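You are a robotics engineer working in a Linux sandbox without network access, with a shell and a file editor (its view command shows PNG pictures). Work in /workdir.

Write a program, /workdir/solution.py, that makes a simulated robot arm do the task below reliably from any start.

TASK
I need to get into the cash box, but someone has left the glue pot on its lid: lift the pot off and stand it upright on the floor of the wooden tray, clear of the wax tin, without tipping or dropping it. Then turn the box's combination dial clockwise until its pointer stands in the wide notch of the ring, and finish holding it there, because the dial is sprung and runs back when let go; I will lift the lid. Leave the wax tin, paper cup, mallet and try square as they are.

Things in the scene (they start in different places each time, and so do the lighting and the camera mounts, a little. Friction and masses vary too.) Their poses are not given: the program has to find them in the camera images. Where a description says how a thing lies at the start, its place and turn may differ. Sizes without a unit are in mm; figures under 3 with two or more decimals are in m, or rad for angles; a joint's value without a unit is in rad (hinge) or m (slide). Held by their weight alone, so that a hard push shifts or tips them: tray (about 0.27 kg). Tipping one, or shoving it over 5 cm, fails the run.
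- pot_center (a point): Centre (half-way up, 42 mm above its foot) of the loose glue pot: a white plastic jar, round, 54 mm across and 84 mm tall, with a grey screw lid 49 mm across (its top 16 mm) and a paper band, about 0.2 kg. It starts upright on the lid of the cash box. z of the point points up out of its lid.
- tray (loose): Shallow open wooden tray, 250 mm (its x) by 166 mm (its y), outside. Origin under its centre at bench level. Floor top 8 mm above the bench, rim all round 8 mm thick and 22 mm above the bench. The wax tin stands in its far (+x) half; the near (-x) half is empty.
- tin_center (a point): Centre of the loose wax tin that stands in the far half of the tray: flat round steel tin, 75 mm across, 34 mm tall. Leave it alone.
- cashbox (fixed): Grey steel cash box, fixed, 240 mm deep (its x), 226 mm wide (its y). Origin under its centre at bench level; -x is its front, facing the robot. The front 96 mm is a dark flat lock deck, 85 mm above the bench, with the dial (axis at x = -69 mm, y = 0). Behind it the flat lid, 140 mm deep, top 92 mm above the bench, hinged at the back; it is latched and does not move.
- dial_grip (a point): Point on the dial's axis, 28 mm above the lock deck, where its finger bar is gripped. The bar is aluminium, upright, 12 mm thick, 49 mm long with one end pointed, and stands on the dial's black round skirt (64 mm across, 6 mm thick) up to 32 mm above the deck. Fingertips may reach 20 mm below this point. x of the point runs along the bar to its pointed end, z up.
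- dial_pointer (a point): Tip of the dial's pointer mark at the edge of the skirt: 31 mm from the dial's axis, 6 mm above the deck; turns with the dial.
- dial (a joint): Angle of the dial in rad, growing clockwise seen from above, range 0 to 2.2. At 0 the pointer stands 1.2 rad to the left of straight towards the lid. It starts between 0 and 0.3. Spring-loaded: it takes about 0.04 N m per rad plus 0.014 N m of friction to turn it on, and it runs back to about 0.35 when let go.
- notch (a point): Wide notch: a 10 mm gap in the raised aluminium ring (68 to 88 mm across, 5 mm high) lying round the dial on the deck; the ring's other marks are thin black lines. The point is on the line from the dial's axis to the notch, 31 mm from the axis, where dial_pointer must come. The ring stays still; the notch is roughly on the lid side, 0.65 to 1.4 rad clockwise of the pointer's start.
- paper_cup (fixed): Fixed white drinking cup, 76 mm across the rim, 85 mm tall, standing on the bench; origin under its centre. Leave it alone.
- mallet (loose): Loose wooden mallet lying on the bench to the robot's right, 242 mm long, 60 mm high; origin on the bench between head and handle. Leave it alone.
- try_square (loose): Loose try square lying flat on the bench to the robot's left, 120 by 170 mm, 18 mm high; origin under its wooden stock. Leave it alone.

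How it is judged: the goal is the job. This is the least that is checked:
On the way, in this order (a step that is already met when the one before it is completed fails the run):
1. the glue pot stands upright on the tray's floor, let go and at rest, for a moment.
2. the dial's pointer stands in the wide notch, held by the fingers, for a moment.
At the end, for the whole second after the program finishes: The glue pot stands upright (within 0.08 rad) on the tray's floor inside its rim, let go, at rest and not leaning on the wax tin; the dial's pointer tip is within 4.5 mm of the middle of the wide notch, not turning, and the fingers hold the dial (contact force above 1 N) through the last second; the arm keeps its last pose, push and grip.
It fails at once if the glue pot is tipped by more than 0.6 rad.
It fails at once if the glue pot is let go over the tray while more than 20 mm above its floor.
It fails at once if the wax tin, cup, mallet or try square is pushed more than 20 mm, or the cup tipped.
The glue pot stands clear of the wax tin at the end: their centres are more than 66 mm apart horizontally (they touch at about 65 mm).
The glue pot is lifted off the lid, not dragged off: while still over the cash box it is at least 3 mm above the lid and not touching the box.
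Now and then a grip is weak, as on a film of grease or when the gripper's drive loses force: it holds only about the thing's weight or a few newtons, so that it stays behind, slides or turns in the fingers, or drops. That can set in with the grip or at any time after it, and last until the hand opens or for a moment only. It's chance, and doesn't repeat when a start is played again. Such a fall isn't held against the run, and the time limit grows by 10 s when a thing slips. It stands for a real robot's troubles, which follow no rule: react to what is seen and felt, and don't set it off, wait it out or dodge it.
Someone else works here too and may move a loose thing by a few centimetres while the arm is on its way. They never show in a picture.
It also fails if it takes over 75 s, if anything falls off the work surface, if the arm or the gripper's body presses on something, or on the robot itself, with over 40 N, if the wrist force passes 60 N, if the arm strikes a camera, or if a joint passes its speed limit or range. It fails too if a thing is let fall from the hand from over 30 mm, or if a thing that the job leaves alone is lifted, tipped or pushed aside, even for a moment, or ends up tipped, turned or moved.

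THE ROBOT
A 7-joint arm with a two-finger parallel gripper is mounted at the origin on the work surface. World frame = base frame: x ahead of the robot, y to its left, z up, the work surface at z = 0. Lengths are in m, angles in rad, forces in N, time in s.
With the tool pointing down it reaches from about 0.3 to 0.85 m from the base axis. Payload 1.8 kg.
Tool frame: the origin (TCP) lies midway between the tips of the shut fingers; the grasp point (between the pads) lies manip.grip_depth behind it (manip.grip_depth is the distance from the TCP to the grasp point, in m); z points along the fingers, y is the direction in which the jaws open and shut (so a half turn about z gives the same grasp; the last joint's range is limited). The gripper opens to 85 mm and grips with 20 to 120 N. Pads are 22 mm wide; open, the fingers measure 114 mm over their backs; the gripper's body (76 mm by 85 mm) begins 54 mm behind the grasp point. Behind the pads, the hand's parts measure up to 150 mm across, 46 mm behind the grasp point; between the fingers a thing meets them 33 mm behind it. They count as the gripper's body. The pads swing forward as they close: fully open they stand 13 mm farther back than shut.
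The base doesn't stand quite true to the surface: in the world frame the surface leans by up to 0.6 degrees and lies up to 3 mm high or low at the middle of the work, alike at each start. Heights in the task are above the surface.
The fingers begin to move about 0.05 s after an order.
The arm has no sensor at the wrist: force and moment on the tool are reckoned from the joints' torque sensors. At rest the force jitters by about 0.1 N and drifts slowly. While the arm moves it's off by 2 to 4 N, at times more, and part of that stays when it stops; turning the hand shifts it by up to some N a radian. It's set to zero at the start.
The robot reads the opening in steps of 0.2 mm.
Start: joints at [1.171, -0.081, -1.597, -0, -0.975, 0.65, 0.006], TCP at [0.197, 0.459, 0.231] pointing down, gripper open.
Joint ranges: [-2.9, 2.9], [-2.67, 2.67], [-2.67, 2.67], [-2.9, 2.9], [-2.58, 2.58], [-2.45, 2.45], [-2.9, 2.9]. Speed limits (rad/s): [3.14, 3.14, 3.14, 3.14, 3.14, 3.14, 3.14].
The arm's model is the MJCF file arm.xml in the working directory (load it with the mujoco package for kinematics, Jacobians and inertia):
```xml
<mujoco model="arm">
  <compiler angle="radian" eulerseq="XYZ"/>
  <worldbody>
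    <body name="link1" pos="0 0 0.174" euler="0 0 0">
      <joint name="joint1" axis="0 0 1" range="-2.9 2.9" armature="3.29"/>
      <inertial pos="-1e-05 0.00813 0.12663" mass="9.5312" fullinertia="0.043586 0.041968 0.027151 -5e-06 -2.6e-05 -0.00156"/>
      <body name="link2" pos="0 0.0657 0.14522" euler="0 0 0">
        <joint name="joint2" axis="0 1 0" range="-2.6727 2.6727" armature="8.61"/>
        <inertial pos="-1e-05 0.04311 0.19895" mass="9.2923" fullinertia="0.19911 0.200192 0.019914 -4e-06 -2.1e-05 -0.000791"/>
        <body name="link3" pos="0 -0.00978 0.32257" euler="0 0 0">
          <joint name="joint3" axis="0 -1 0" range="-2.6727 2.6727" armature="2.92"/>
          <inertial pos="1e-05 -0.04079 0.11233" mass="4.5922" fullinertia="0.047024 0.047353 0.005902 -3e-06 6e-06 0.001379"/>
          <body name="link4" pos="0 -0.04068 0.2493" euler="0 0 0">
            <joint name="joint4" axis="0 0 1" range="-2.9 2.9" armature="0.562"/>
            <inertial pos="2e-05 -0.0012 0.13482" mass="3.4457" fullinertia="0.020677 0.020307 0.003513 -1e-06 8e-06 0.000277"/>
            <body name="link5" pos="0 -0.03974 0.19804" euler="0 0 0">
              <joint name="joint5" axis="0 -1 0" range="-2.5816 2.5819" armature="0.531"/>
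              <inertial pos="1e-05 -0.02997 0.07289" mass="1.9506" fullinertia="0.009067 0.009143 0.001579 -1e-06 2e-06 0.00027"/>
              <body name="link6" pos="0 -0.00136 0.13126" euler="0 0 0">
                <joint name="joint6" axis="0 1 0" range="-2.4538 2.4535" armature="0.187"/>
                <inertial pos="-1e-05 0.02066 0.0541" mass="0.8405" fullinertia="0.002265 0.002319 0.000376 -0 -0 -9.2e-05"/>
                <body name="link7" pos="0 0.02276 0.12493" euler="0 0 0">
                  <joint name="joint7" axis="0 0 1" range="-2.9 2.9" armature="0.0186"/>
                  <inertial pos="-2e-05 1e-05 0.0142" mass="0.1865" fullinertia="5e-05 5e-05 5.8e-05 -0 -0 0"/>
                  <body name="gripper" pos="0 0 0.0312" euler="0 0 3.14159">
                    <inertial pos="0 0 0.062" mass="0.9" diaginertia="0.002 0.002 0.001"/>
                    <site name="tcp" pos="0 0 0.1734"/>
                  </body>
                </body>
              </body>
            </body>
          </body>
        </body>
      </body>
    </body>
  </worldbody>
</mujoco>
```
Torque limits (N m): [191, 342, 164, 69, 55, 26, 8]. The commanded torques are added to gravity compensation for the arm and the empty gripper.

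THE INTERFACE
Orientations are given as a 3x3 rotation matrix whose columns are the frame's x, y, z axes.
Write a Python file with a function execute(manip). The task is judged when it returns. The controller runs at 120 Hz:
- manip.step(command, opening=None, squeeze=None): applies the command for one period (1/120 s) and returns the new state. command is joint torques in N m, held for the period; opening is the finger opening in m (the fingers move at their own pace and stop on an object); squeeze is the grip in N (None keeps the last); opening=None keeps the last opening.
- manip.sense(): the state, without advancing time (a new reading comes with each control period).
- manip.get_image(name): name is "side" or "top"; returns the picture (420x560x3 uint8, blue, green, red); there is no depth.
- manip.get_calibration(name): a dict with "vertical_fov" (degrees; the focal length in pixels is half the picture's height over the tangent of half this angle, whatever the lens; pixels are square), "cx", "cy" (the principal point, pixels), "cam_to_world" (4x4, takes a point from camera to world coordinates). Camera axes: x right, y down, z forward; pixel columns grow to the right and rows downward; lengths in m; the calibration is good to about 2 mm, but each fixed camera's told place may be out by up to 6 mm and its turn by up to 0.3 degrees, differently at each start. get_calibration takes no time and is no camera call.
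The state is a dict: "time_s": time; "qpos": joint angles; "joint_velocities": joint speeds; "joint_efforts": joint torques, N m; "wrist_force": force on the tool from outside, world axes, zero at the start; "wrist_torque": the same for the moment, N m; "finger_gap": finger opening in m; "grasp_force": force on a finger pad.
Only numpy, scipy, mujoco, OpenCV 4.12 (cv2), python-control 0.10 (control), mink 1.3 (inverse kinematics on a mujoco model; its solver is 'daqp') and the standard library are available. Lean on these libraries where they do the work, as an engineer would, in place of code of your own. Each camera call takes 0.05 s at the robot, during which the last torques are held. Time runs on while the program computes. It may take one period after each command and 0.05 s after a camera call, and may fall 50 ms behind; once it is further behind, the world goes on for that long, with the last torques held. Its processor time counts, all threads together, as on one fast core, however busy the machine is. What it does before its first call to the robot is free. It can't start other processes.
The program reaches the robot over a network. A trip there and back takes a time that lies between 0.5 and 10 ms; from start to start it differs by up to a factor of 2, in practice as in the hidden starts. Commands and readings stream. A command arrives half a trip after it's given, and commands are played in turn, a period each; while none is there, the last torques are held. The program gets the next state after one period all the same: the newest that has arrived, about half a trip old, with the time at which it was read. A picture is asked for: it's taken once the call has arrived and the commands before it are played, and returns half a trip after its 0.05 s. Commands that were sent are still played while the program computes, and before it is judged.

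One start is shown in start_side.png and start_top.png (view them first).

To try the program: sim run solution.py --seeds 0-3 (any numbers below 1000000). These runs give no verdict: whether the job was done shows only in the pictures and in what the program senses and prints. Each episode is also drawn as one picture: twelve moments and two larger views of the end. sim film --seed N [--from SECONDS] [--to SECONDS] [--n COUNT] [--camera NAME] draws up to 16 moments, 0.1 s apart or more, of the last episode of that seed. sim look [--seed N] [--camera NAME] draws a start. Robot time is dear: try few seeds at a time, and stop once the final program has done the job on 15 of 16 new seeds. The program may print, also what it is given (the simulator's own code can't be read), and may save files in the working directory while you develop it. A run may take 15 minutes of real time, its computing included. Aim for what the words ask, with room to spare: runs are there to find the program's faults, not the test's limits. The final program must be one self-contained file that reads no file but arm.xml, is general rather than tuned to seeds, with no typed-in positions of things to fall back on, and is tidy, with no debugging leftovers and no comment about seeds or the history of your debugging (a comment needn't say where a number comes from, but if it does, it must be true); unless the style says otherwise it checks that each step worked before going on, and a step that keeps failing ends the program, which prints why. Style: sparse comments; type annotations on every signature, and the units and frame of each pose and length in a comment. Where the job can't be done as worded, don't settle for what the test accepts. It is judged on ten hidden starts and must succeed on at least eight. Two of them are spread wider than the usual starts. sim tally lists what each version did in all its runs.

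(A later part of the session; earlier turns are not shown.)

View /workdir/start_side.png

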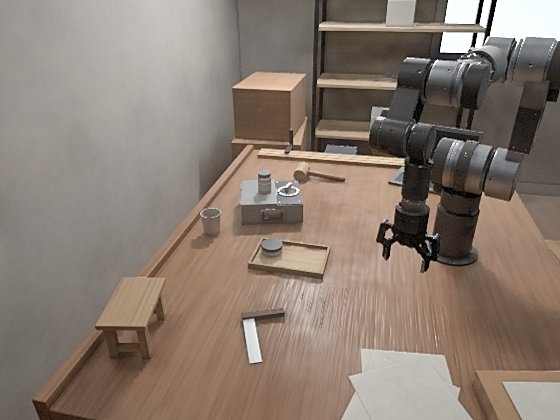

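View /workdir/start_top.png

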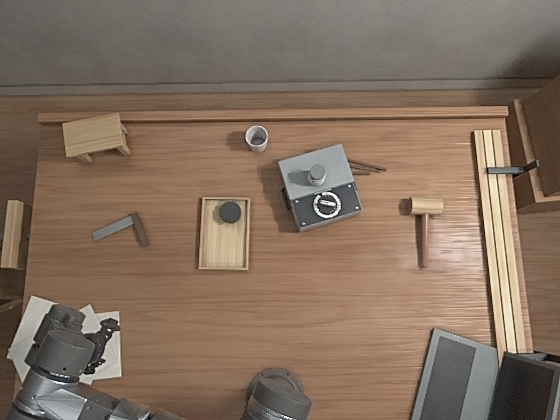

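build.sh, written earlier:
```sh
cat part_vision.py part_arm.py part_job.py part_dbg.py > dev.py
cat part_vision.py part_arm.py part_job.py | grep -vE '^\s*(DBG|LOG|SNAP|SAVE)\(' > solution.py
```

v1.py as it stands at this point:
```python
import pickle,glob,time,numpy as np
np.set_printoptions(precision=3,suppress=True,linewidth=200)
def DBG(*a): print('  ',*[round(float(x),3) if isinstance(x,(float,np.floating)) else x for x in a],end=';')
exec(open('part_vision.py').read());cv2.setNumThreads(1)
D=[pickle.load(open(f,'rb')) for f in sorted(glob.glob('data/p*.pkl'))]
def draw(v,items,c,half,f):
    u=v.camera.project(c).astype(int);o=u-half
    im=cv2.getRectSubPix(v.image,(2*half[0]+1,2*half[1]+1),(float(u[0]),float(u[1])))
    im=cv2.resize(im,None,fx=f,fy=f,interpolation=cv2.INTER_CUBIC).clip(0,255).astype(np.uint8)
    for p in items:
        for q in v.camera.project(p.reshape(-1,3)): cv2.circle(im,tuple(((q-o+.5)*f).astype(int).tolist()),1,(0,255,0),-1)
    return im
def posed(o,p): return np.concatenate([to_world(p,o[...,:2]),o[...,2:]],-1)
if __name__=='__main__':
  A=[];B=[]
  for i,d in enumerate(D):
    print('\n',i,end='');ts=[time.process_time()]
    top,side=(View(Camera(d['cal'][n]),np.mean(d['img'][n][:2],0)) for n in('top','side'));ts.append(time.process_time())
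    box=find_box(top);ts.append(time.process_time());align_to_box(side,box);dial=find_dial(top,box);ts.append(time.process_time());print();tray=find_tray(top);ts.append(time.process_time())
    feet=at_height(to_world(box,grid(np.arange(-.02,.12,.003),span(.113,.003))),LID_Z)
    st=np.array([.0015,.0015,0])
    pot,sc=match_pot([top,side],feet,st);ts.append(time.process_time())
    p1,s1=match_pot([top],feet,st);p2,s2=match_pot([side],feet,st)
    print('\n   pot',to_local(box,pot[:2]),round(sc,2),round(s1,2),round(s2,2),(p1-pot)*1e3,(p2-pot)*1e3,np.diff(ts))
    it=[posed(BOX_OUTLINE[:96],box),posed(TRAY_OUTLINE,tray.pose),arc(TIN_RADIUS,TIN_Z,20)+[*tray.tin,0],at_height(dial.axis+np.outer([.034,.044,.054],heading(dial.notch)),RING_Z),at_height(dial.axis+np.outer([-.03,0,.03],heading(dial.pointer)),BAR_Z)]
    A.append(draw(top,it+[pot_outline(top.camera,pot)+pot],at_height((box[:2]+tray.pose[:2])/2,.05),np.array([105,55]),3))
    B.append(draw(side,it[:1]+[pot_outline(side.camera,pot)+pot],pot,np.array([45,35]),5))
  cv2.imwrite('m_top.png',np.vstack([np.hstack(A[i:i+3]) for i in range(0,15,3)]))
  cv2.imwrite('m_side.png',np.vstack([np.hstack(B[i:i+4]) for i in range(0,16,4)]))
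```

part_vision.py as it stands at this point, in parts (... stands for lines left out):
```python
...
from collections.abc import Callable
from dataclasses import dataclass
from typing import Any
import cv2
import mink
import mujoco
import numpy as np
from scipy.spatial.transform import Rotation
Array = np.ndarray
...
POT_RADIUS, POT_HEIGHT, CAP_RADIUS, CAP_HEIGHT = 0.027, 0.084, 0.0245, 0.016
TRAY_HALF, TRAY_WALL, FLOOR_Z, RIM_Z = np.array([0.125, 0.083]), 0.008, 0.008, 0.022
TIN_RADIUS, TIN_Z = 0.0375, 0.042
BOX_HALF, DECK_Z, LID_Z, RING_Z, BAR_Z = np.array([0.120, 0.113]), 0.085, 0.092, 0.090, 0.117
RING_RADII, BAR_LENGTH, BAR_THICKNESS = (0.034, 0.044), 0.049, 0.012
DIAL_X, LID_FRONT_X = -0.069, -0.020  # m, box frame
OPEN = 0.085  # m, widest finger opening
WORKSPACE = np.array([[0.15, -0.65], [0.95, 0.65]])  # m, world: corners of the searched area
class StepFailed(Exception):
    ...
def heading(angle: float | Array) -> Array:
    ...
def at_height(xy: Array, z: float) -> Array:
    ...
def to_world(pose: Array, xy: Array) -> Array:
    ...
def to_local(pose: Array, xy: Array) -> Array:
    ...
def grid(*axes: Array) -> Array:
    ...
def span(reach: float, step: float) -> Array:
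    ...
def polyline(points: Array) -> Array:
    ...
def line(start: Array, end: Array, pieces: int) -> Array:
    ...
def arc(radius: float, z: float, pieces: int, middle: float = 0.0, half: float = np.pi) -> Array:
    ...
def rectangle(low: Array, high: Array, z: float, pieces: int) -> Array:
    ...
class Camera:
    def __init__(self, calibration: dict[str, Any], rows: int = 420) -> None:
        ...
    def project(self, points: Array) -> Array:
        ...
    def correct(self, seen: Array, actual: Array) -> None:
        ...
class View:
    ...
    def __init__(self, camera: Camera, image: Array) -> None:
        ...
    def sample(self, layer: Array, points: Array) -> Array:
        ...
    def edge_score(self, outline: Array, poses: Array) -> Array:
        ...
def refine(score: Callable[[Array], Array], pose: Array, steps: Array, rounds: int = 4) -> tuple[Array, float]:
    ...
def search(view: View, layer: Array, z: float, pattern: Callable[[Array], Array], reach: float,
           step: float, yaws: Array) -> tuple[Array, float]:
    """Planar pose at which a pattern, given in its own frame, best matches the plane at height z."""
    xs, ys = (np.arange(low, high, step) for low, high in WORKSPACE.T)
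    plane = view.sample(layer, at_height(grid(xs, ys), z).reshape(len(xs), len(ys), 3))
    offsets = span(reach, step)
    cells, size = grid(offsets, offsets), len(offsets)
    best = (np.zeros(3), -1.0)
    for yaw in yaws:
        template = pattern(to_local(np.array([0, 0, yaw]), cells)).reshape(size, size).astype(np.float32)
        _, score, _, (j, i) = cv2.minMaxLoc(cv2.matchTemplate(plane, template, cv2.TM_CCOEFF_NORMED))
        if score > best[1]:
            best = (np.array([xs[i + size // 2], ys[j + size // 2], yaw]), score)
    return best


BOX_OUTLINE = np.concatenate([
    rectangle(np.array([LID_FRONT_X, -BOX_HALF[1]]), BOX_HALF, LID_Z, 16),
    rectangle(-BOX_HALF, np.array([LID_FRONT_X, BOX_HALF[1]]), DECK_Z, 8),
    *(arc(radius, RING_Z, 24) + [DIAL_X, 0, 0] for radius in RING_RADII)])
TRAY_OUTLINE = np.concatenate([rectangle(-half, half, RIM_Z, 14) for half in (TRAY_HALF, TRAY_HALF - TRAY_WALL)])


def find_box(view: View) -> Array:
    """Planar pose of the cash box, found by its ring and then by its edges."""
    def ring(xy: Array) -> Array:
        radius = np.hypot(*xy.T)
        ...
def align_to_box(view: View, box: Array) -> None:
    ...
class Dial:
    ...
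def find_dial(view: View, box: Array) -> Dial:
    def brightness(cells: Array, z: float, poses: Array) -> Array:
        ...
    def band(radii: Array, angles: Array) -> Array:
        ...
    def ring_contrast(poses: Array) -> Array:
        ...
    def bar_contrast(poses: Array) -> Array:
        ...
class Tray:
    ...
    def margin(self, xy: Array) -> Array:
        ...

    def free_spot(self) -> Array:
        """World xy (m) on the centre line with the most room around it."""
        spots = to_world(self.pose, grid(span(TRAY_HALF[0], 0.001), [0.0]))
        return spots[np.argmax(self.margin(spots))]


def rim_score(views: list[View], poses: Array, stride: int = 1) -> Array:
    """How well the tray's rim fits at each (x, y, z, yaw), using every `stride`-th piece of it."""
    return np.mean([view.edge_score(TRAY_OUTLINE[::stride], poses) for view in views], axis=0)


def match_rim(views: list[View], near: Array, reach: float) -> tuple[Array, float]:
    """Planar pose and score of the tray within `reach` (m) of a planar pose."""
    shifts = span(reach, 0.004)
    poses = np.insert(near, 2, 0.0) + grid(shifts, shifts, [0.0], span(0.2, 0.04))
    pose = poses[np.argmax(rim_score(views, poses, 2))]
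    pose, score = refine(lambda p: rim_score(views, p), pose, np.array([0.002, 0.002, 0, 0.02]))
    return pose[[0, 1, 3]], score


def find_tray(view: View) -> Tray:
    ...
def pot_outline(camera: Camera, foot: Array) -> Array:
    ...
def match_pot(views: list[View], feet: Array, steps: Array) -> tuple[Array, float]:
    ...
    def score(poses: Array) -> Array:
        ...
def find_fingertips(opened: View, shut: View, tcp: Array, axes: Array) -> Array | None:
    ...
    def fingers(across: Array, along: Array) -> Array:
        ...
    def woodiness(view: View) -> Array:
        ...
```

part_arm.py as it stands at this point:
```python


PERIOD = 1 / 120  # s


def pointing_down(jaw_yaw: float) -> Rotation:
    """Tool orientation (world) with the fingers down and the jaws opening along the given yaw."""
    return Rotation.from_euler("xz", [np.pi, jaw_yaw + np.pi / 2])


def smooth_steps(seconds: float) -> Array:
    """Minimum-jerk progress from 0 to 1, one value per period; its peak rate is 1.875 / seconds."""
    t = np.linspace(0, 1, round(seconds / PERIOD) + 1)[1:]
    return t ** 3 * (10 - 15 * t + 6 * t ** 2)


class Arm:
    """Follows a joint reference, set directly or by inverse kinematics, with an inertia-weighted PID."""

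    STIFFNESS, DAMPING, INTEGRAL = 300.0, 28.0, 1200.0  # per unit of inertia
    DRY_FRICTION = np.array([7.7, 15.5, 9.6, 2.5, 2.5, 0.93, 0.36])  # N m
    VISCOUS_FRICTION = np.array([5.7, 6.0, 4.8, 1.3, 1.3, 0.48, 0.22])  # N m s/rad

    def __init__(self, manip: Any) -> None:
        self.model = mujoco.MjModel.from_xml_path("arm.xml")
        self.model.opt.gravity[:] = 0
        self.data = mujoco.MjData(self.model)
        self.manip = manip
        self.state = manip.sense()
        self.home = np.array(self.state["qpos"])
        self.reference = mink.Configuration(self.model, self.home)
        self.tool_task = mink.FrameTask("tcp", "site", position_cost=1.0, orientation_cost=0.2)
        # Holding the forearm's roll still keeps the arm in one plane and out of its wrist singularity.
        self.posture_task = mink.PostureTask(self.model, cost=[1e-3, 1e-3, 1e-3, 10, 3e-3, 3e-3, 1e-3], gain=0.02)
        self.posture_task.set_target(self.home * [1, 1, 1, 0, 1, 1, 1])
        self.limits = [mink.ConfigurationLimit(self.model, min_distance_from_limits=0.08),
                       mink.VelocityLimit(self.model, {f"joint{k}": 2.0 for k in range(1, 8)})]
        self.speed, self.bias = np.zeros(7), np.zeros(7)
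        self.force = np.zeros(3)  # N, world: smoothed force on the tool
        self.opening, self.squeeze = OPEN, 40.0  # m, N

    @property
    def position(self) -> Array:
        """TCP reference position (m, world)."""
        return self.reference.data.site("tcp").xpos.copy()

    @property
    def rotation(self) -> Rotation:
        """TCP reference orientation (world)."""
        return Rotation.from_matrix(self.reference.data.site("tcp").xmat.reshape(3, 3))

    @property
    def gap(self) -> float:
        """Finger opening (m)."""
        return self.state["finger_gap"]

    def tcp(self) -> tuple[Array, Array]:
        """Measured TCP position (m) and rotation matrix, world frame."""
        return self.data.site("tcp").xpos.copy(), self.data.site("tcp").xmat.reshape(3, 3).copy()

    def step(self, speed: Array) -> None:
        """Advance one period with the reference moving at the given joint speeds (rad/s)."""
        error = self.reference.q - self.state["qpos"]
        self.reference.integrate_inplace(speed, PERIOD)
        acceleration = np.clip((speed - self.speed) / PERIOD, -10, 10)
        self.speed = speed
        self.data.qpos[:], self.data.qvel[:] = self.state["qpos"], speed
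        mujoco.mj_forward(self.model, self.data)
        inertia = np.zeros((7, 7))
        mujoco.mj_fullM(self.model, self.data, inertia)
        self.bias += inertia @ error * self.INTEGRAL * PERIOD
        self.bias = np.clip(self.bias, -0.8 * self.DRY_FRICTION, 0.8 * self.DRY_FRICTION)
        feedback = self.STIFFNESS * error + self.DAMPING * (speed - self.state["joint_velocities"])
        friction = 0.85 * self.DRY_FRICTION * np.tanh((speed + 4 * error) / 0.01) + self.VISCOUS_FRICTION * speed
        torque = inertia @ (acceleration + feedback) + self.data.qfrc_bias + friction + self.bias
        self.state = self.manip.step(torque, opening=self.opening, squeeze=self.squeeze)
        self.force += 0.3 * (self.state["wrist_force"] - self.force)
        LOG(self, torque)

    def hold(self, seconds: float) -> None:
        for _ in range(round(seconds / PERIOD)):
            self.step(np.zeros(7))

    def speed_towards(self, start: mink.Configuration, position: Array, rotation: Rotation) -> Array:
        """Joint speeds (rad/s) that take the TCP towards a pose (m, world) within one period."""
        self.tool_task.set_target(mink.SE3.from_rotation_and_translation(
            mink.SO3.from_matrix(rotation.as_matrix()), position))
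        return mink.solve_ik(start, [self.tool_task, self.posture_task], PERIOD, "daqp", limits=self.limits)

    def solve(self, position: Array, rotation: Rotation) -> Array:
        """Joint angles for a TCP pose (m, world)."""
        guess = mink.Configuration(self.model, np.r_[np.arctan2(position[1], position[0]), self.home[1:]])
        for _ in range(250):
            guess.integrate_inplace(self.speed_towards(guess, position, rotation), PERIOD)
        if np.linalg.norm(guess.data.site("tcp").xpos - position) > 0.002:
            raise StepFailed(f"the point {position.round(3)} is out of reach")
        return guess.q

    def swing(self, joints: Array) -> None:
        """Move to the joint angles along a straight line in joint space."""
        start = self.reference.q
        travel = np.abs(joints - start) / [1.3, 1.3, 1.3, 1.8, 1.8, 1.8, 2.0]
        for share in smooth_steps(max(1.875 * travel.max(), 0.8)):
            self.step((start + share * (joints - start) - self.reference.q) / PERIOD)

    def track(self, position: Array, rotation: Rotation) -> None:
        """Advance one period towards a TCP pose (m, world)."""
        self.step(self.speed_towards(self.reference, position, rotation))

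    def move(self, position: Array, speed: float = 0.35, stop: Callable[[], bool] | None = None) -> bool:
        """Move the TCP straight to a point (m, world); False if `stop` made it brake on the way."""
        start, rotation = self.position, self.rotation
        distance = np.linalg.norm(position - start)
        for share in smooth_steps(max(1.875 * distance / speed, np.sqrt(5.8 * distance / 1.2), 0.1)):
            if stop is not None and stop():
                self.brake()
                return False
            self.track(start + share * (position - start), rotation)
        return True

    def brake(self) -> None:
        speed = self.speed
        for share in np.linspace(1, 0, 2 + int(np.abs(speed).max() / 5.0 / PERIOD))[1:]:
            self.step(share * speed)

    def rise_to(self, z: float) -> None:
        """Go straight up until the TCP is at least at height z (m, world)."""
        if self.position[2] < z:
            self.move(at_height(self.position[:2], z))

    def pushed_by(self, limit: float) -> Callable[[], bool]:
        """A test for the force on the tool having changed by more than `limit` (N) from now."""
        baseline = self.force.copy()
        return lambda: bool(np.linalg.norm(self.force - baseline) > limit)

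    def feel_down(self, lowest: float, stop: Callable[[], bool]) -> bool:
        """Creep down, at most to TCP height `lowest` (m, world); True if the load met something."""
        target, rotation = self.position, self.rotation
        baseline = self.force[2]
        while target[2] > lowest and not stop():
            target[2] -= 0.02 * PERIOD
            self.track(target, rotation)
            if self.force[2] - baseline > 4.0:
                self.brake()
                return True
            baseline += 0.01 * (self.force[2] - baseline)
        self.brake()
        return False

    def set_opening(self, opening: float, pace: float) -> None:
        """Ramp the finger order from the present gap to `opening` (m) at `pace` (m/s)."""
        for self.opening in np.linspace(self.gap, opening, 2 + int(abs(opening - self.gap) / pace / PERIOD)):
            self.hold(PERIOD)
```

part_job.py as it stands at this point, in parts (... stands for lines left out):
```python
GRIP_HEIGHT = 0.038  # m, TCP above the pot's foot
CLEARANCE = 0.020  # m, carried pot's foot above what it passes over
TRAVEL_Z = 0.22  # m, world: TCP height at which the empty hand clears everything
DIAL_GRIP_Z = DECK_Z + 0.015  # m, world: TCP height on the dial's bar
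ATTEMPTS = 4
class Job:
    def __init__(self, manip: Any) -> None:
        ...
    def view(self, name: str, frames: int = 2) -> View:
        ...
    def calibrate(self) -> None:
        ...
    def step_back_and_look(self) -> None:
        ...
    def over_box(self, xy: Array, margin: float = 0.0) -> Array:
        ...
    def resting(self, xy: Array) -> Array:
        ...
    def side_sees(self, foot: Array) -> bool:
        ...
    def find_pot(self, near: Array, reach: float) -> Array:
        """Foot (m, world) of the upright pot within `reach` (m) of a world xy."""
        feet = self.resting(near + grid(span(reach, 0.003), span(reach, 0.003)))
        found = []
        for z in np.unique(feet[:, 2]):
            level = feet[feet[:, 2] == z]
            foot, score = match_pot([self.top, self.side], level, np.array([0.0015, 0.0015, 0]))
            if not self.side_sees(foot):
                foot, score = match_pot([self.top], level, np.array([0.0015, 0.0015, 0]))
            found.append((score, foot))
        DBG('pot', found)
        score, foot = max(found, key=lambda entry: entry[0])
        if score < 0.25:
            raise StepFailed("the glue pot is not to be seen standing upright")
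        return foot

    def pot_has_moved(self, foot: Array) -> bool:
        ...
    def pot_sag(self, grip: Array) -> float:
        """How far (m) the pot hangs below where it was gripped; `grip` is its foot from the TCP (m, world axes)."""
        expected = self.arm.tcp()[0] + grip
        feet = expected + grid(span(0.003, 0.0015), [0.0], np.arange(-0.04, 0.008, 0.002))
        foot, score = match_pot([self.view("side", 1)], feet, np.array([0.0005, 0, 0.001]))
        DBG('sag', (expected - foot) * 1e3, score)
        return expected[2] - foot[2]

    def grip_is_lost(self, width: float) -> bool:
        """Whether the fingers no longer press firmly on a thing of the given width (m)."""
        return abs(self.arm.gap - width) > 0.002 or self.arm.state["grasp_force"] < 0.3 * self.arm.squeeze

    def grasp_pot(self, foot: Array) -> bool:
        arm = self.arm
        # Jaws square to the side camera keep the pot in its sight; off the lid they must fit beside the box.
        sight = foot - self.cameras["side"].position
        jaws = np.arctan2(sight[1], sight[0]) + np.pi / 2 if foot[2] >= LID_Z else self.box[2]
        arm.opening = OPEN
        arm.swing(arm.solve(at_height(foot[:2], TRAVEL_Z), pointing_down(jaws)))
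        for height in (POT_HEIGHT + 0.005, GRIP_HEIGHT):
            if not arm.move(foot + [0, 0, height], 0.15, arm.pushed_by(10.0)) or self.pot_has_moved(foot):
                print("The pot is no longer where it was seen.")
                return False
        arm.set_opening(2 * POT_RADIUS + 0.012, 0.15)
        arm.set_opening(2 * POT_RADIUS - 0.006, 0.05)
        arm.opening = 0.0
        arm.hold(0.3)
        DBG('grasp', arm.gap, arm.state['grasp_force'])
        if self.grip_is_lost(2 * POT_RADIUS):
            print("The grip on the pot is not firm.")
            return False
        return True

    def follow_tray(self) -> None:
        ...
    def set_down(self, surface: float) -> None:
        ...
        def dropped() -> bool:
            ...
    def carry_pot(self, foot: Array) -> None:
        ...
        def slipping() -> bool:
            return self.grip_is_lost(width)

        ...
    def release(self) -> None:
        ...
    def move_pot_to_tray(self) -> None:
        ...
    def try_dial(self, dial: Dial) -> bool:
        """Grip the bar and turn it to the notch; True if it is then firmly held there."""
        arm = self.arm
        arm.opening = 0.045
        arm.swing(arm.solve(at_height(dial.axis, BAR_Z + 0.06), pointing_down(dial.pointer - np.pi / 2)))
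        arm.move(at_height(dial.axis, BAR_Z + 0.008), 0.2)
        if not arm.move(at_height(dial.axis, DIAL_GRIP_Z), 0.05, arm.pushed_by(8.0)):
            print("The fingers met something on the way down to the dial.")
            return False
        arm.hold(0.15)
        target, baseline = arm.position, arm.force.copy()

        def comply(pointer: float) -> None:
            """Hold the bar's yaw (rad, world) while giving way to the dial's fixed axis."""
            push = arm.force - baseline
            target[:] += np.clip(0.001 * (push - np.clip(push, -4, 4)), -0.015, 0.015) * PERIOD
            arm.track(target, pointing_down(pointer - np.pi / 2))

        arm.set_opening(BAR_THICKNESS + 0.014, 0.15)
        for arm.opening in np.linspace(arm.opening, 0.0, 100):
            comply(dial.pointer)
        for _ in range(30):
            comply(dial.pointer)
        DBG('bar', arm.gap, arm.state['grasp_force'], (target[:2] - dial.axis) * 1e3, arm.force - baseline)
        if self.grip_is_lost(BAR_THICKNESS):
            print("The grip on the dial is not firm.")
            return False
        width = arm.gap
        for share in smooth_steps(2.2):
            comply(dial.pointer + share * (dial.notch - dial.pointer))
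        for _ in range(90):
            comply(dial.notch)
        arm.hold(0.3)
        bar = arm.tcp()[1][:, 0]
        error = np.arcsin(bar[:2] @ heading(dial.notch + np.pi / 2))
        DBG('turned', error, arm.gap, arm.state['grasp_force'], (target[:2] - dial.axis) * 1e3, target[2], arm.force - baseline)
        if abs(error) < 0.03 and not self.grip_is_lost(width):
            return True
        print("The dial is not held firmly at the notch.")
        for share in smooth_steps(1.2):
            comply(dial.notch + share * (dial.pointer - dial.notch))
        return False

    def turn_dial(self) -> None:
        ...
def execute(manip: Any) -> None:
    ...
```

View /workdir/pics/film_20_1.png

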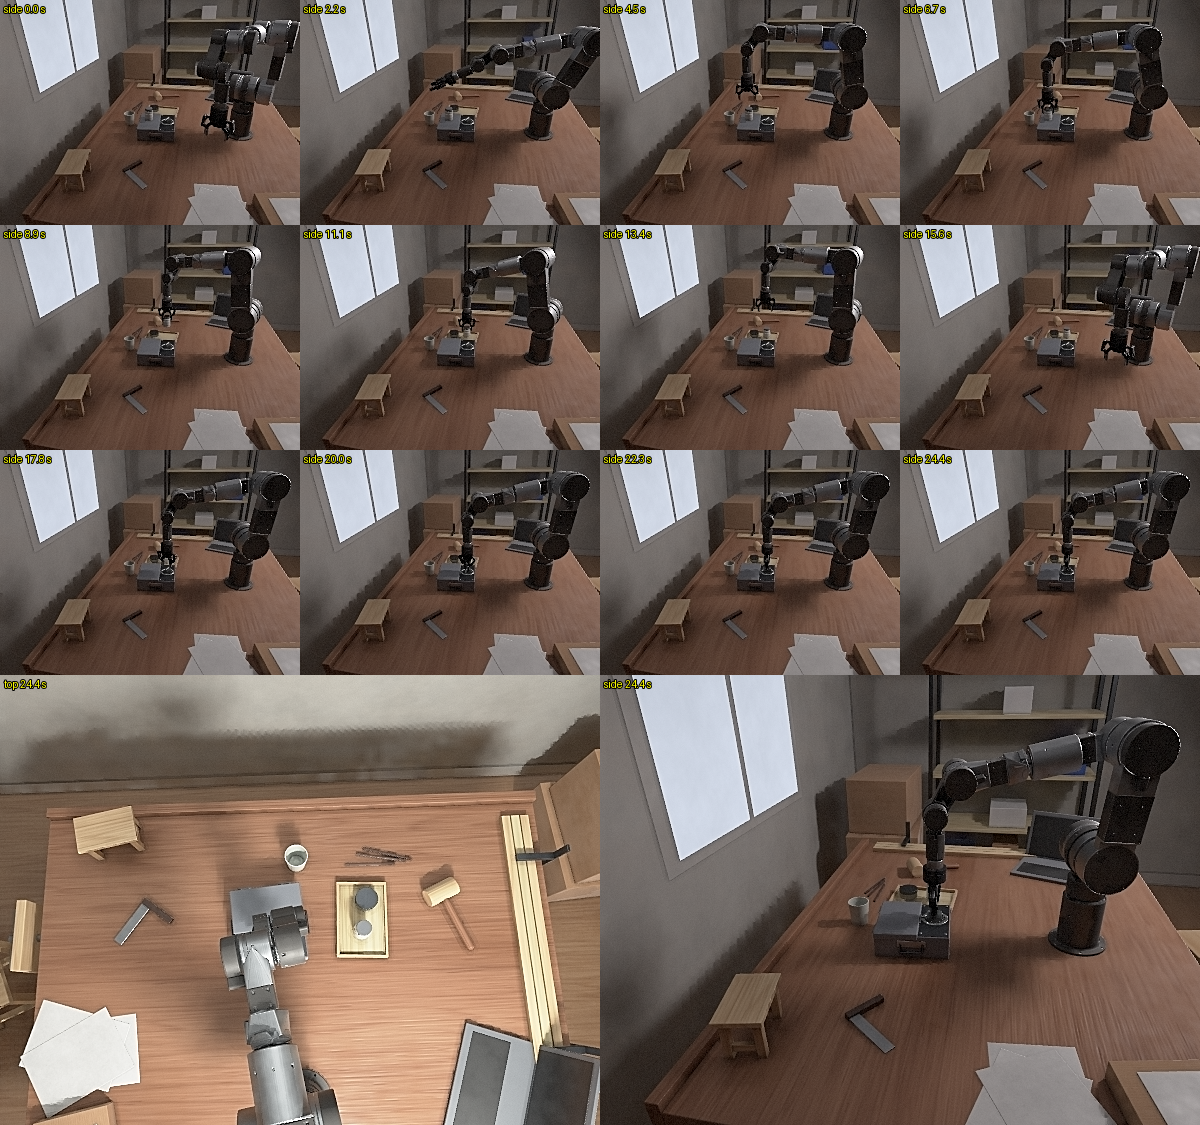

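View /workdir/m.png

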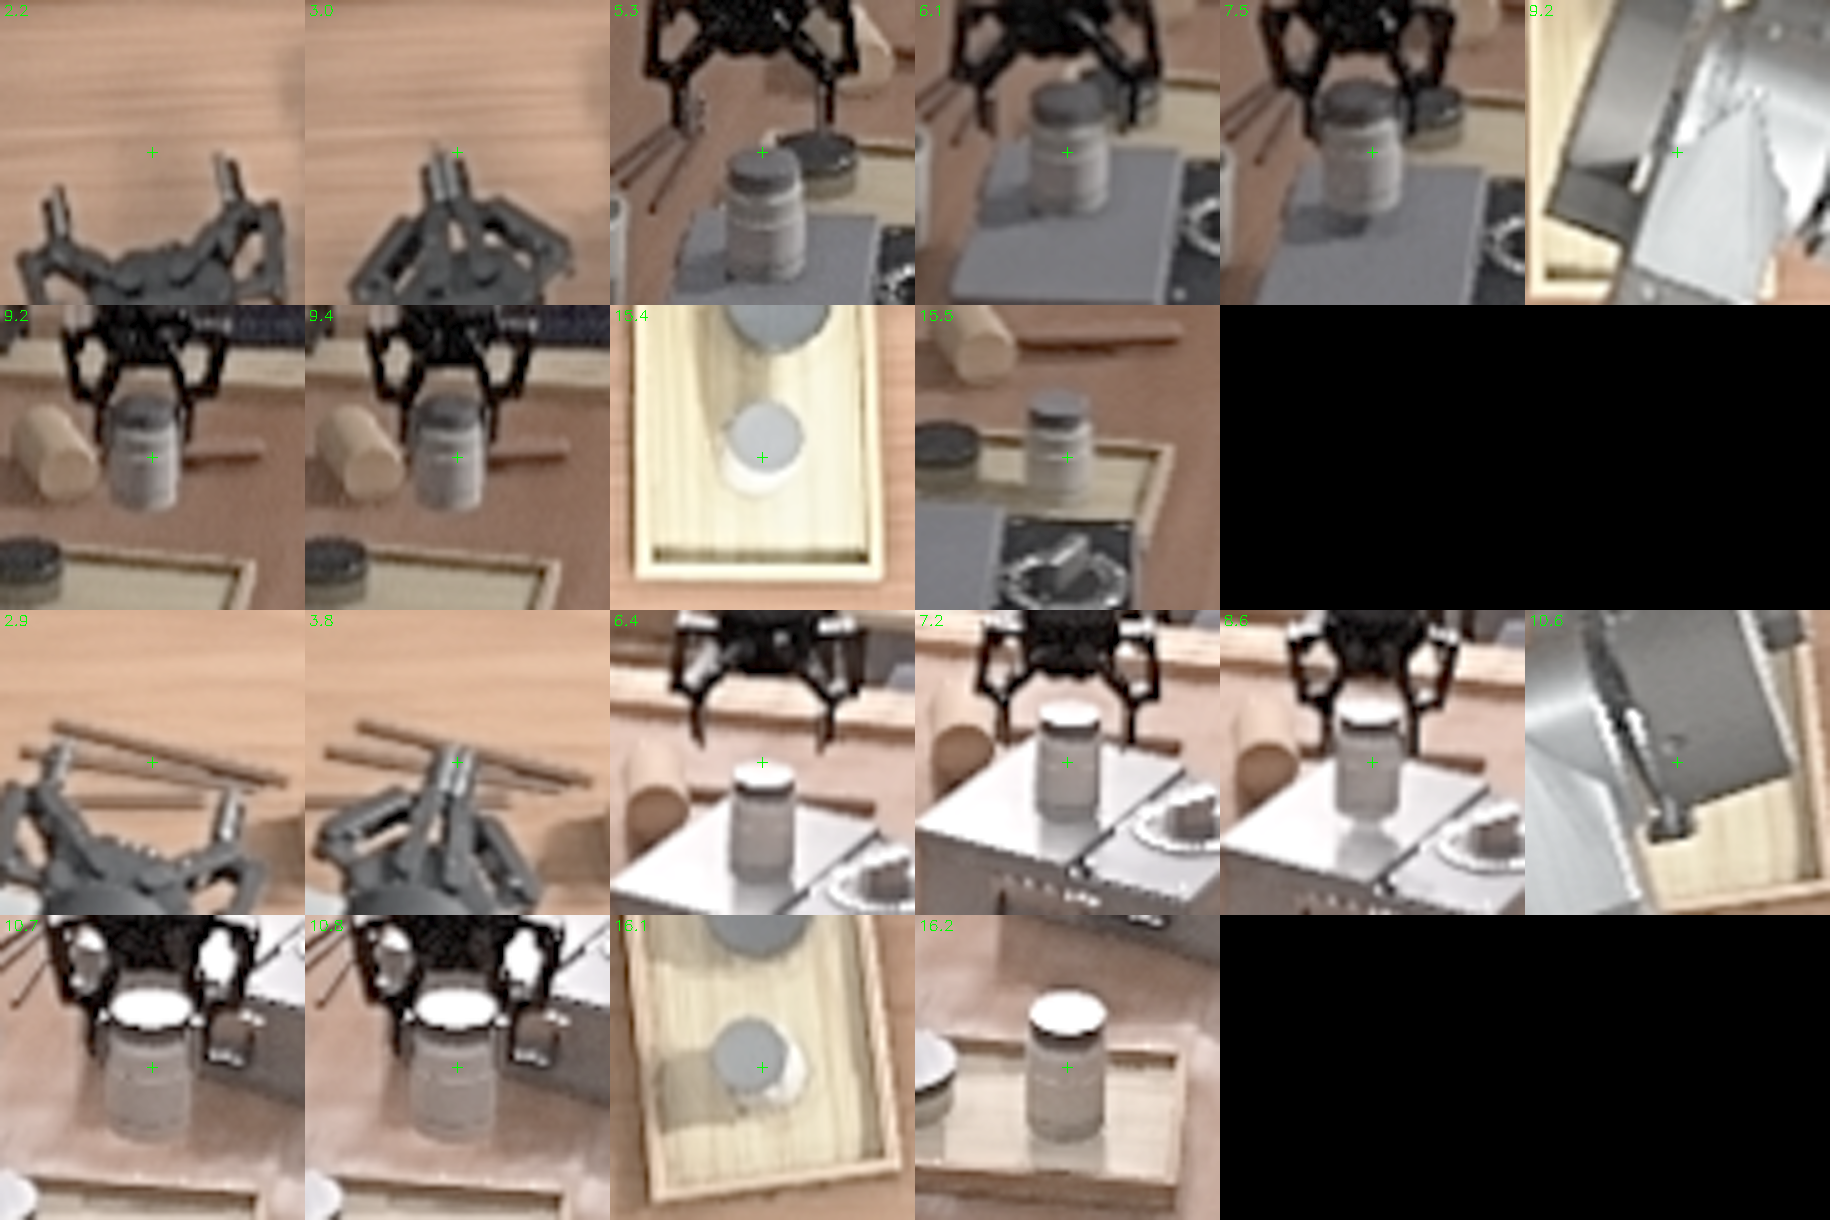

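```bash
cd /workdir; python - <<'E'
s=open('part_vision.py').read()
a=s.index('TRAY_OUTLINE =');b=s.index('\n',a)
s=s[:a]+s[b+1:]
a=s.index('def rim_score');b=s.index('def match_rim')
s=s[:a]+'''def tray_outline(camera: Camera, pose: Array) -> Array:
    """Both top edges of the rim, and the foot of whichever face of each wall the camera sees."""
    inner, outer = TRAY_HALF - TRAY_WALL, TRAY_HALF
    eye = to_local(pose, camera.position[:2])
    pieces = [rectangle(-half, half, RIM_Z, 13) for half in (inner, outer)]
    for normal in np.array([[1, 0], [0, 1], [-1, 0], [0, -1]]):
        half, z = (outer, 0.0) if normal @ eye > np.abs(normal) @ outer else (inner, FLOOR_Z)
        pieces.append(line(at_height((normal - normal[::-1]) * half, z), at_height((normal + normal[::-1]) * half, z), 7))
    return np.concatenate(pieces)


def rim_score(views: list[View], poses: Array, stride: int = 1) -> Array:
    """How well the tray's rim fits at each (x, y, z, yaw), using every `stride`-th piece of it."""
    middle = poses.mean(axis=0)[[0, 1, 3]]
    return np.mean([view.edge_score(tray_outline(view.camera, middle)[::stride], poses) for view in views], axis=0)


'''+s[b:]
s=s.replace('''    shifts = span(reach, 0.004)
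    poses = np.insert(near, 2, 0.0) + grid(shifts, shifts, [0.0], span(0.2, 0.04))
    pose = poses[np.argmax(rim_score(views, poses, 2))]
    pose, score = refine(lambda p: rim_score(views, p), pose, np.array([0.002, 0.002, 0, 0.02]))
''','''    shifts = span(reach, 0.004)
    poses = np.insert(near, 2, 0.0) + grid(shifts, shifts, [0.0], span(0.2, 0.04))
    starts = poses[np.argsort(rim_score(views, poses, 3))[-6:]]
    fits = [refine(lambda p: rim_score(views, p), start, np.array([0.0015, 0.0015, 0, 0.015]), 2) for start in starts]
    pose, score = max(fits, key=lambda fit: fit[1])
''')
open('part_vision.py','w').write(s)
s=open('part_arm.py').read()
s=s.replace('''        """Ramp the finger order from the present gap to `opening` (m) at `pace` (m/s)."""
        for self.opening in np.linspace(self.gap, opening, 2 + int(abs(opening - self.gap) / pace / PERIOD)):
''','''        """Ramp the finger order to `opening` (m) at `pace` (m/s)."""
        start = min(self.gap, self.opening) if opening < self.gap else max(self.gap, self.opening)
        for self.opening in np.linspace(start, opening, 2 + int(abs(opening - start) / pace / PERIOD)):
''')
open('part_arm.py','w').write(s)
s=open('part_job.py').read()
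s=s.replace("abs(self.arm.gap - width) > 0.002","abs(self.arm.gap - width) > tolerance").replace("def grip_is_lost(self, width: float)","def grip_is_lost(self, width: float, tolerance: float = 0.001)")
s=s.replace("grip_is_lost(2 * POT_RADIUS)","grip_is_lost(2 * POT_RADIUS, 0.004)").replace("grip_is_lost(BAR_THICKNESS)","grip_is_lost(BAR_THICKNESS, 0.002)")
s=s.replace("return self.grip_is_lost(width)","return self.grip_is_lost(width, 0.002)")
s=s.replace("DBG('pot', found)","DBG('pot', *[(round(s, 2), f) for s, f in found])")
open('part_job.py','w').write(s)
E
sh build.sh; sed -i 's/posed(TRAY_OUTLINE,tray.pose),arc(TIN_RADIUS,TIN_Z,20)+\[\*tray.tin,0\]/posed(tray_outline(top.camera,tray.pose),tray.pose)/' v1.py; python v1.py | grep -o "tray 0.*"; sim run dev.py --seeds 2-7 | grep -vE "traysearch|box 0|drawn"
```

```text
tray 0.642 tin 0.671 [0.608 0.185 0.12 ] [ 0.064 -0.01 ];
tray 0.687 tin 0.711 [ 0.549 -0.207 -0.048] [ 0.062 -0.012];
tray 0.682 tin 0.72 [ 0.623  0.173 -0.225] [ 0.064 -0.004];
tray 0.618 tin 0.638 [ 0.629  0.117 -0.167] [ 0.068 -0.022];
tray 0.733 tin 0.728 [ 0.574 -0.175 -0.167] [0.066 0.01 ];
tray 0.714 tin 0.797 [ 0.513 -0.29  -0.24 ] [0.064 0.01 ];
tray 0.738 tin 0.564 [ 0.483  0.289 -0.08 ] [0.058 0.016];
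tray 0.671 tin 0.73 [ 0.578 -0.167  0.16 ] [0.068 0.01 ];
tray 0.751 tin 0.571 [ 0.588  0.2   -0.065] [0.062 0.006];
tray 0.683 tin 0.796 [ 0.618 -0.141  0.2  ] [ 0.068 -0.008];
tray 0.695 tin 0.443 [0.548 0.187 0.17 ] [ 0.064 -0.018];
tray 0.681 tin 0.676 [ 0.416  0.142 -0.185] [0.066 0.016];
tray 0.698 tin 0.72 [ 0.504 -0.239 -0.2  ] [ 0.07 -0.01];
tray 0.668 tin 0.68 [ 0.613 -0.109 -0.257] [0.06  0.018];
tray 0.726 tin 0.595 [ 0.624 -0.155  0.112] [0.064 0.022];
tray 0.67 tin 0.709 [ 0.544  0.288 -0.08 ] [0.062 0.002];
seed 2: ran (40.63 s, 0.47 s of it while the program computed)
  peaks (forces smoothed over 0.04 s; joint_speed as a share of its limit): {'wrist_N': 24.43, 'joint_speed': 0.63}
  printed:
    [0.34] tray 0.6814 tin 0.7194 [ 0.6228  0.1725 -0.225 ] [ 0.064 -0.004]
    [3.62] fingers 0.9227 -2.0 3.0
    [3.62] tray 0.6824 tin 0.7187 [ 0.6195  0.1708 -0.2225] [ 0.064 -0.006]
    [3.62] align 0.4873 [ 9.   -5.75]
    [3.62] pot (0.16, array([ 0.701 , -0.0531,  0.    ])) (0.19, array([ 0.5274, -0.0381,  0.085 ])) (0.48, array([ 0.6271, -0.1404,  0.092 ]))
    [6.22] moved? [-1.125 -2.5    0.   ] [0.1875 0.5    0.    ] 0.5414 [0. 1. 0.] 0.5411
    [6.97] moved? [-1.125 -2.5    0.   ] [0.375 0.25  0.   ] 0.5236 [0.375 0.    0.   ] 0.5224
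    [7.79] grasp 0.053 7.9957
    The grip on the pot is not firm.
    [11.23] tray 0.6827 tin 0.7226 [ 0.6195  0.1703 -0.225 ] [ 0.064 -0.004]
    [11.23] pot (0.17, array([ 0.6999, -0.0527,  0.    ])) (0.19, array([ 0.5281, -0.0478,  0.085 ])) (0.47, array([ 0.632 , -0.1442,  0.092 ]))
    [11.23] placed [ 4.875 -3.75 ] -0.2557
    [13.93] moved? [-1.5  0.   0. ] [-0.375  1.5    0.   ] 0.5195 [-0.375  1.5    0.   ] 0.5195
    [14.68] moved? [-1.5  0.   0. ] [-0.1875  0.25    0.    ] 0.513 [0. 0. 0.] 0.5126
    [15.50] grasp 0.0532 6.5518
    The grip on the pot is not firm.
    [18.95] tray 0.6832 tin 0.7176 [ 0.6195  0.1708 -0.2225] [ 0.064 -0.006]
    [18.95] pot (0.17, array([ 0.7029, -0.0534,  0.    ])) (0.19, array([ 0.5278, -0.0429,  0.085 ])) (0.46, array([ 0.6361, -0.1446,  0.092 ]))
    [18.95] placed [ 4.125 -0.375] -0.2559
    [21.64] moved? [-1.125  0.5    0.   ] [-0.9375  0.75    0.    ] 0.4822 [-1.125  1.     0.   ] 0.482
    [22.40] moved? [-1.125  0.5    0.   ] [-1.3125  0.75    0.    ] 0.4821 [-1.125  1.     0.   ] 0.4814
    [23.22] grasp 0.0523 43.377
    [23.66] sag [-2.625  0.     0.5  ] 0.5554
    [25.57] follow 0.4039 0.4269 [-0.0055  0.0033  0.0175]
    [25.73] sag [-3.75  0.    1.75] 0.6815
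    [28.07] touch True -0.6607 [0.5757 0.1807 0.0453]
    [31.18] tray 0.6563 tin 0.7316 [ 0.6195  0.1708 -0.225 ] [ 0.064 -0.004]
    [31.18] pot (0.15, array([0.6495, 0.2846, 0.    ])) (0.55, array([0.5775, 0.1874, 0.008 ])) (0.19, array([0.6735, 0.1619, 0.042 ]))
    [31.18] placed [1.875 6.75 ] 0.0411
    [31.18] dial 0.6952 0.6919 notch 0.0 ptr 1.055 turn 1.055 [-1.125 -0.875]
    [36.08] bar 0.011 38.8979 [-1.0495  2.206 ] [-3.4089  6.8978 -5.6811]
    [39.33] turned 0.0012 0.011 39.5125 [-2.095   2.5529] 0.1008 [-4.0946 -2.7704 -1.7469]
    The pot stands in the tray and the dial is held at the notch.
    logs/1799218356_32361.pkl
seed 3: ran (24.16 s, 0.37 s of it while the program computed)
  peaks (forces smoothed over 0.04 s; joint_speed as a share of its limit): {'wrist_N': 33.23, 'joint_speed': 0.61}
  printed:
    [0.34] tray 0.7332 tin 0.7339 [ 0.574  -0.175  -0.1675] [0.066 0.012]
    [3.03] fingers 0.9235 4.5 -3.5
    [3.03] tray 0.7345 tin 0.7329 [ 0.5765 -0.1692 -0.1675] [0.066 0.012]
    [3.03] align 0.5242 [-4.75  5.  ]
    [3.03] pot (0.11, array([0.7089, 0.0354, 0.    ])) (0.25, array([0.5379, 0.0429, 0.085 ])) (0.51, array([0.6425, 0.1491, 0.092 ]))
    [5.31] moved? [-1.875  1.     0.   ] [1.3125 3.5    0.    ] 0.5203 [1.125 4.    0.   ] 0.5195
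    [6.07] moved? [-1.875  1.     0.   ] [0.75 2.75 0.  ] 0.5244 [1.125 3.    0.   ] 0.5242
    [6.88] grasp 0.0525 42.6085
    [7.33] sag [-4.375  0.    -0.25 ] 0.5038
    [9.23] follow 0.442 0.4418 [ 0.0005 -0.0003 -0.01  ]
    [9.39] sag [-3.75  0.   -1.75] 0.5962
    [11.56] touch True 2.805 [ 0.5333 -0.1614  0.0488]
    [15.37] tray 0.735 tin 0.7513 [ 0.5765 -0.1692 -0.1675] [0.066 0.012]
    [15.37] pot (0.29, array([ 0.4679, -0.0858,  0.    ])) (0.46, array([ 0.5387, -0.1597,  0.008 ])) (0.3, array([ 0.6329, -0.1709,  0.042 ]))
    [15.37] placed [5.625 2.25 ] 0.0407
    [15.37] dial 0.601 0.8258 notch 0.0 ptr 0.895 turn 0.895 [0.   0.25]
    [19.61] bar 0.011 39.7393 [-0.0989  0.3028] [-4.2178  4.5428  6.082 ]
    [22.86] turned 0.001 0.011 39.9947 [-0.5297 -0.306 ] 0.1 [-0.4635 -4.6874  2.3434]
    The pot stands in the tray and the dial is held at the notch.
    logs/1799218338_33664.pkl
seed 4: ran (34.68 s, 0.39 s of it while the program computed)
  peaks (forces smoothed over 0.04 s; joint_speed as a share of its limit): {'wrist_N': 27.45, 'joint_speed': 0.63}
  printed:
    [0.35] tray 0.6193 tin 0.6314 [ 0.63    0.1173 -0.1675] [ 0.068 -0.022]
    [3.92] fingers 0.9207 1.0 -11.5
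    [3.92] tray 0.6208 tin 0.6321 [ 0.6395  0.1163 -0.15  ] [ 0.068 -0.024]
    [3.92] align 0.4624 [ 2.5   -6.625]
    [3.92] pot (0.13, array([ 0.7245, -0.3547,  0.    ])) (0.14, array([ 0.5861, -0.1807,  0.085 ])) (0.46, array([ 0.6543, -0.2283,  0.092 ]))
    [6.61] moved? [-4.5 -1.5  0. ] [-0.375  0.     0.   ] 0.5503 [-0.375  0.     0.   ] 0.5503
    [7.37] moved? [-4.5 -1.5  0. ] [ 0.1875 -0.25    0.    ] 0.5298 [ 0.  -0.5  0. ] 0.5296
    [8.18] grasp 0.0536 13.7596
    The pot slipped as it was lifted.
    [8.76] touch True 4.3553 [ 0.6536 -0.2284  0.1344]
    [12.35] tray 0.6205 tin 0.6314 [ 0.6395  0.1163 -0.15  ] [ 0.066 -0.024]
    [12.35] pot (0.14, array([ 0.6877, -0.1536,  0.    ])) (0.19, array([ 0.5538, -0.169 ,  0.085 ])) (0.48, array([ 0.6566, -0.2279,  0.092 ]))
    [12.35] placed [2.25  0.375] -0.2897
    [15.21] moved? [-2.625 -1.     0.   ] [0. 0. 0.] 0.5501 [0. 0. 0.] 0.5501
    [15.97] moved? [-2.625 -1.     0.   ] [ 0.5625 -0.5     0.    ] 0.5319 [ 0.375 -0.5    0.   ] 0.5319
    [16.78] grasp 0.0525 42.3466
    [17.23] sag [-0.875  0.     2.25 ] 0.626
    [19.27] follow 0.3463 0.4176 [-0.0087  0.0025 -0.0175]
    [19.43] sag [-0.375  0.     1.75 ] 0.6426
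    [21.73] touch True -0.127 [0.597  0.1223 0.0459]
    [24.93] tray 0.6136 tin 0.6438 [ 0.6373  0.1078 -0.16  ] [ 0.07  -0.016]
    [24.93] pot (0.12, array([0.5175, 0.1737, 0.    ])) (0.47, array([0.5981, 0.1279, 0.008 ])) (0.19, array([0.687 , 0.0852, 0.042 ]))
    [24.93] placed [1.125 5.25 ] 0.0343
    [24.93] dial 0.6538 0.693 notch 0.0 ptr 0.9025 turn 0.9025 [-0.25   0.875]
    [30.13] bar 0.011 38.8959 [-0.2545  3.9969] [-4.3805  4.3073 -5.9766]
    [33.38] turned 0.0011 0.011 40.3502 [-1.3292  4.0064] 0.1009 [-4.2869 -0.5557  3.1464]
    The pot stands in the tray and the dial is held at the notch.
    logs/1799218350_31323.pkl
seed 5: ran (24.37 s, 0.31 s of it while the program computed)
  peaks (forces smoothed over 0.04 s; joint_speed as a share of its limit): {'wrist_N': 14.23, 'joint_speed': 0.62}
  printed:
    [0.34] tray 0.7127 tin 0.7975 [ 0.5125 -0.29   -0.24  ] [0.064 0.01 ]
    [2.62] fingers 0.9301 2.0 -7.5
    [2.62] tray 0.7111 tin 0.8 [ 0.518  -0.2852 -0.24  ] [0.064 0.01 ]
    [2.62] align 0.544 [-5.5 -4. ]
    [2.62] pot (0.07, array([0.6029, 0.2171, 0.    ])) (0.29, array([0.4011, 0.2291, 0.085 ])) (0.48, array([0.517, 0.282, 0.092]))
    [4.53] moved? [ 0.75 -4.    0.  ] [0. 0. 0.] 0.4402 [0. 0. 0.] 0.4402
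    [5.28] moved? [ 0.75 -4.    0.  ] [-0.375  3.5    0.   ] 0.4358 [2.625 4.5   0.   ] 0.4637
    [6.10] grasp 0.0525 42.6949
    [6.55] sag [-4.75  0.   -3.  ] 0.4139
    [9.68] follow 0.4821 0.4825 [0.0008 0.0005 0.    ]
    [9.81] sag [-4.75  0.   -2.5 ] 0.4217
    [11.92] touch True 3.9136 [ 0.4746 -0.2741  0.0499]
    [16.05] tray 0.707 tin 0.8016 [ 0.518  -0.2852 -0.24  ] [0.064 0.01 ]
    [16.05] pot (0.18, array([ 0.5665, -0.2161,  0.    ])) (0.38, array([ 0.4855, -0.2817,  0.008 ])) (0.25, array([ 0.5782, -0.2746,  0.042 ]))
    [16.05] placed [11.25  -7.125] 0.0329
    [16.05] dial 0.7528 0.6823 notch 0.02 ptr 1.105 turn 1.085 [-0.625  2.125]
    [19.82] bar 0.011 38.9334 [-2.0602  1.4766] [-4.546   4.365   1.5822]
    [23.07] turned 0.0014 0.011 39.5431 [ 1.3508 -2.4417] 0.1025 [ 2.7135 -2.812  -4.7314]
    The pot stands in the tray and the dial is held at the notch.
    logs/1799218339_32210.pkl
seed 6: ran (26.77 s, 0.29 s of it while the program computed)
  peaks (forces smoothed over 0.04 s; joint_speed as a share of its limit): {'wrist_N': 35.15, 'joint_speed': 0.63}
  printed:
    [0.34] tray 0.7365 tin 0.5695 [ 0.4828  0.2883 -0.08  ] [0.058 0.016]
    [3.92] fingers 0.949 1.5 -0.5
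    [3.92] tray 0.7365 tin 0.5679 [ 0.4838  0.29   -0.08  ] [0.058 0.016]
    [3.92] align 0.5317 [1.5 2. ]
    [3.92] pot (0.06, array([ 0.6771, -0.288 ,  0.    ])) (0.19, array([ 0.4829, -0.3192,  0.085 ])) (0.34, array([ 0.5897, -0.2138,  0.092 ]))
    [6.60] moved? [ 0.75 -5.5   0.  ] [0.1875 0.75   0.    ] 0.4591 [0. 1. 0.] 0.4586
    [7.37] moved? [ 0.75 -5.5   0.  ] [0.   2.75 0.  ] 0.4895 [0.  3.5 0. ] 0.4886
    [8.18] grasp 0.0523 43.233
    [8.62] sag [ 2.125  0.    -2.5  ] 0.4692
    [11.61] follow 0.5563 0.5843 [0.0007 0.011  0.005 ]
    [11.73] sag [ 0.   0.  -3.5] 0.5574
    [14.12] touch True -1.6049 [0.4361 0.2936 0.0444]
    [16.93] tray 0.7406 tin 0.5668 [ 0.4835  0.29   -0.08  ] [0.058 0.016]
    [16.93] pot (0.11, array([0.5297, 0.3737, 0.    ])) (0.46, array([0.437 , 0.2893, 0.008 ])) (0.11, array([0.5259, 0.2725, 0.042 ]))
    [16.93] placed [ 1.125 -4.5  ] 0.0417
    [16.93] dial 0.7035 0.6532 notch -0.17 ptr 1.1725 turn 1.3425 [ 0. -1.]
    [22.22] bar 0.0112 39.5098 [-0.1818  0.0001] [-4.2174  3.6294  7.6054]
    [25.47] turned 0.0027 0.011 40.1889 [-0.2259  0.0331] 0.1001 [-2.7399  3.8888  2.5086]
    The pot stands in the tray and the dial is held at the notch.
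    logs/1799218365_34927.pkl
seed 7: ran (24.13 s, 0.33 s of it while the program computed)
  peaks (forces smoothed over 0.04 s; joint_speed as a share of its limit): {'wrist_N': 24.42, 'joint_speed': 0.61}
  printed:
    [0.34] tray 0.6707 tin 0.728 [ 0.578  -0.1675  0.16  ] [0.068 0.01 ]
    [2.99] fingers 0.9201 1.5 -7.0
    [2.99] tray 0.6681 tin 0.727 [ 0.5843 -0.1645  0.16  ] [0.068 0.01 ]
    [2.99] align 0.6263 [-0.875 -1.   ]
    [2.99] pot (0.18, array([0.7746, 0.0245, 0.    ])) (0.33, array([0.5766, 0.149 , 0.085 ])) (0.55, array([0.6744, 0.1254, 0.092 ]))
    [5.42] moved? [-0.75 -1.    0.  ] [ 0.375 -0.25   0.   ] 0.6577 [ 0.375 -0.5    0.   ] 0.657
    [6.17] moved? [-0.75 -1.    0.  ] [ 0.5625 -0.5     0.    ] 0.642 [ 0.375 -0.5    0.   ] 0.6412
    [6.98] grasp 0.0525 42.5988
    [7.43] sag [-4.75  0.    0.25] 0.532
    [9.31] follow 0.4078 0.4077 [0.0005 0.001  0.0025]
    [9.44] sag [-4.75  0.   -1.  ] 0.4993
    [11.59] touch True 3.0362 [ 0.5419 -0.171   0.049 ]
    [15.42] tray 0.657 tin 0.7356 [ 0.5845 -0.1645  0.16  ] [0.068 0.01 ]
    [15.42] pot (0.15, array([ 0.6134, -0.2561,  0.    ])) (0.54, array([ 0.5497, -0.1717,  0.008 ])) (0.2, array([ 0.6408, -0.1474,  0.042 ]))
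    [15.42] placed [ 7.875 -0.375] 0.0397
    [15.42] dial 0.6185 0.7829 notch -0.1 ptr 1.145 turn 1.245 [-1.125  1.   ]
    [19.58] bar 0.011 39.3378 [-1.2104  1.8416] [-5.5407  7.2341  4.4585]
    [22.83] turned 0.0011 0.011 39.7208 [-1.3955 -2.3685] 0.101 [-0.4512 -0.4889 -1.2204]
    The pot stands in the tray and the dial is held at the notch.
    logs/1799218363_30893.pkl
6 run
```

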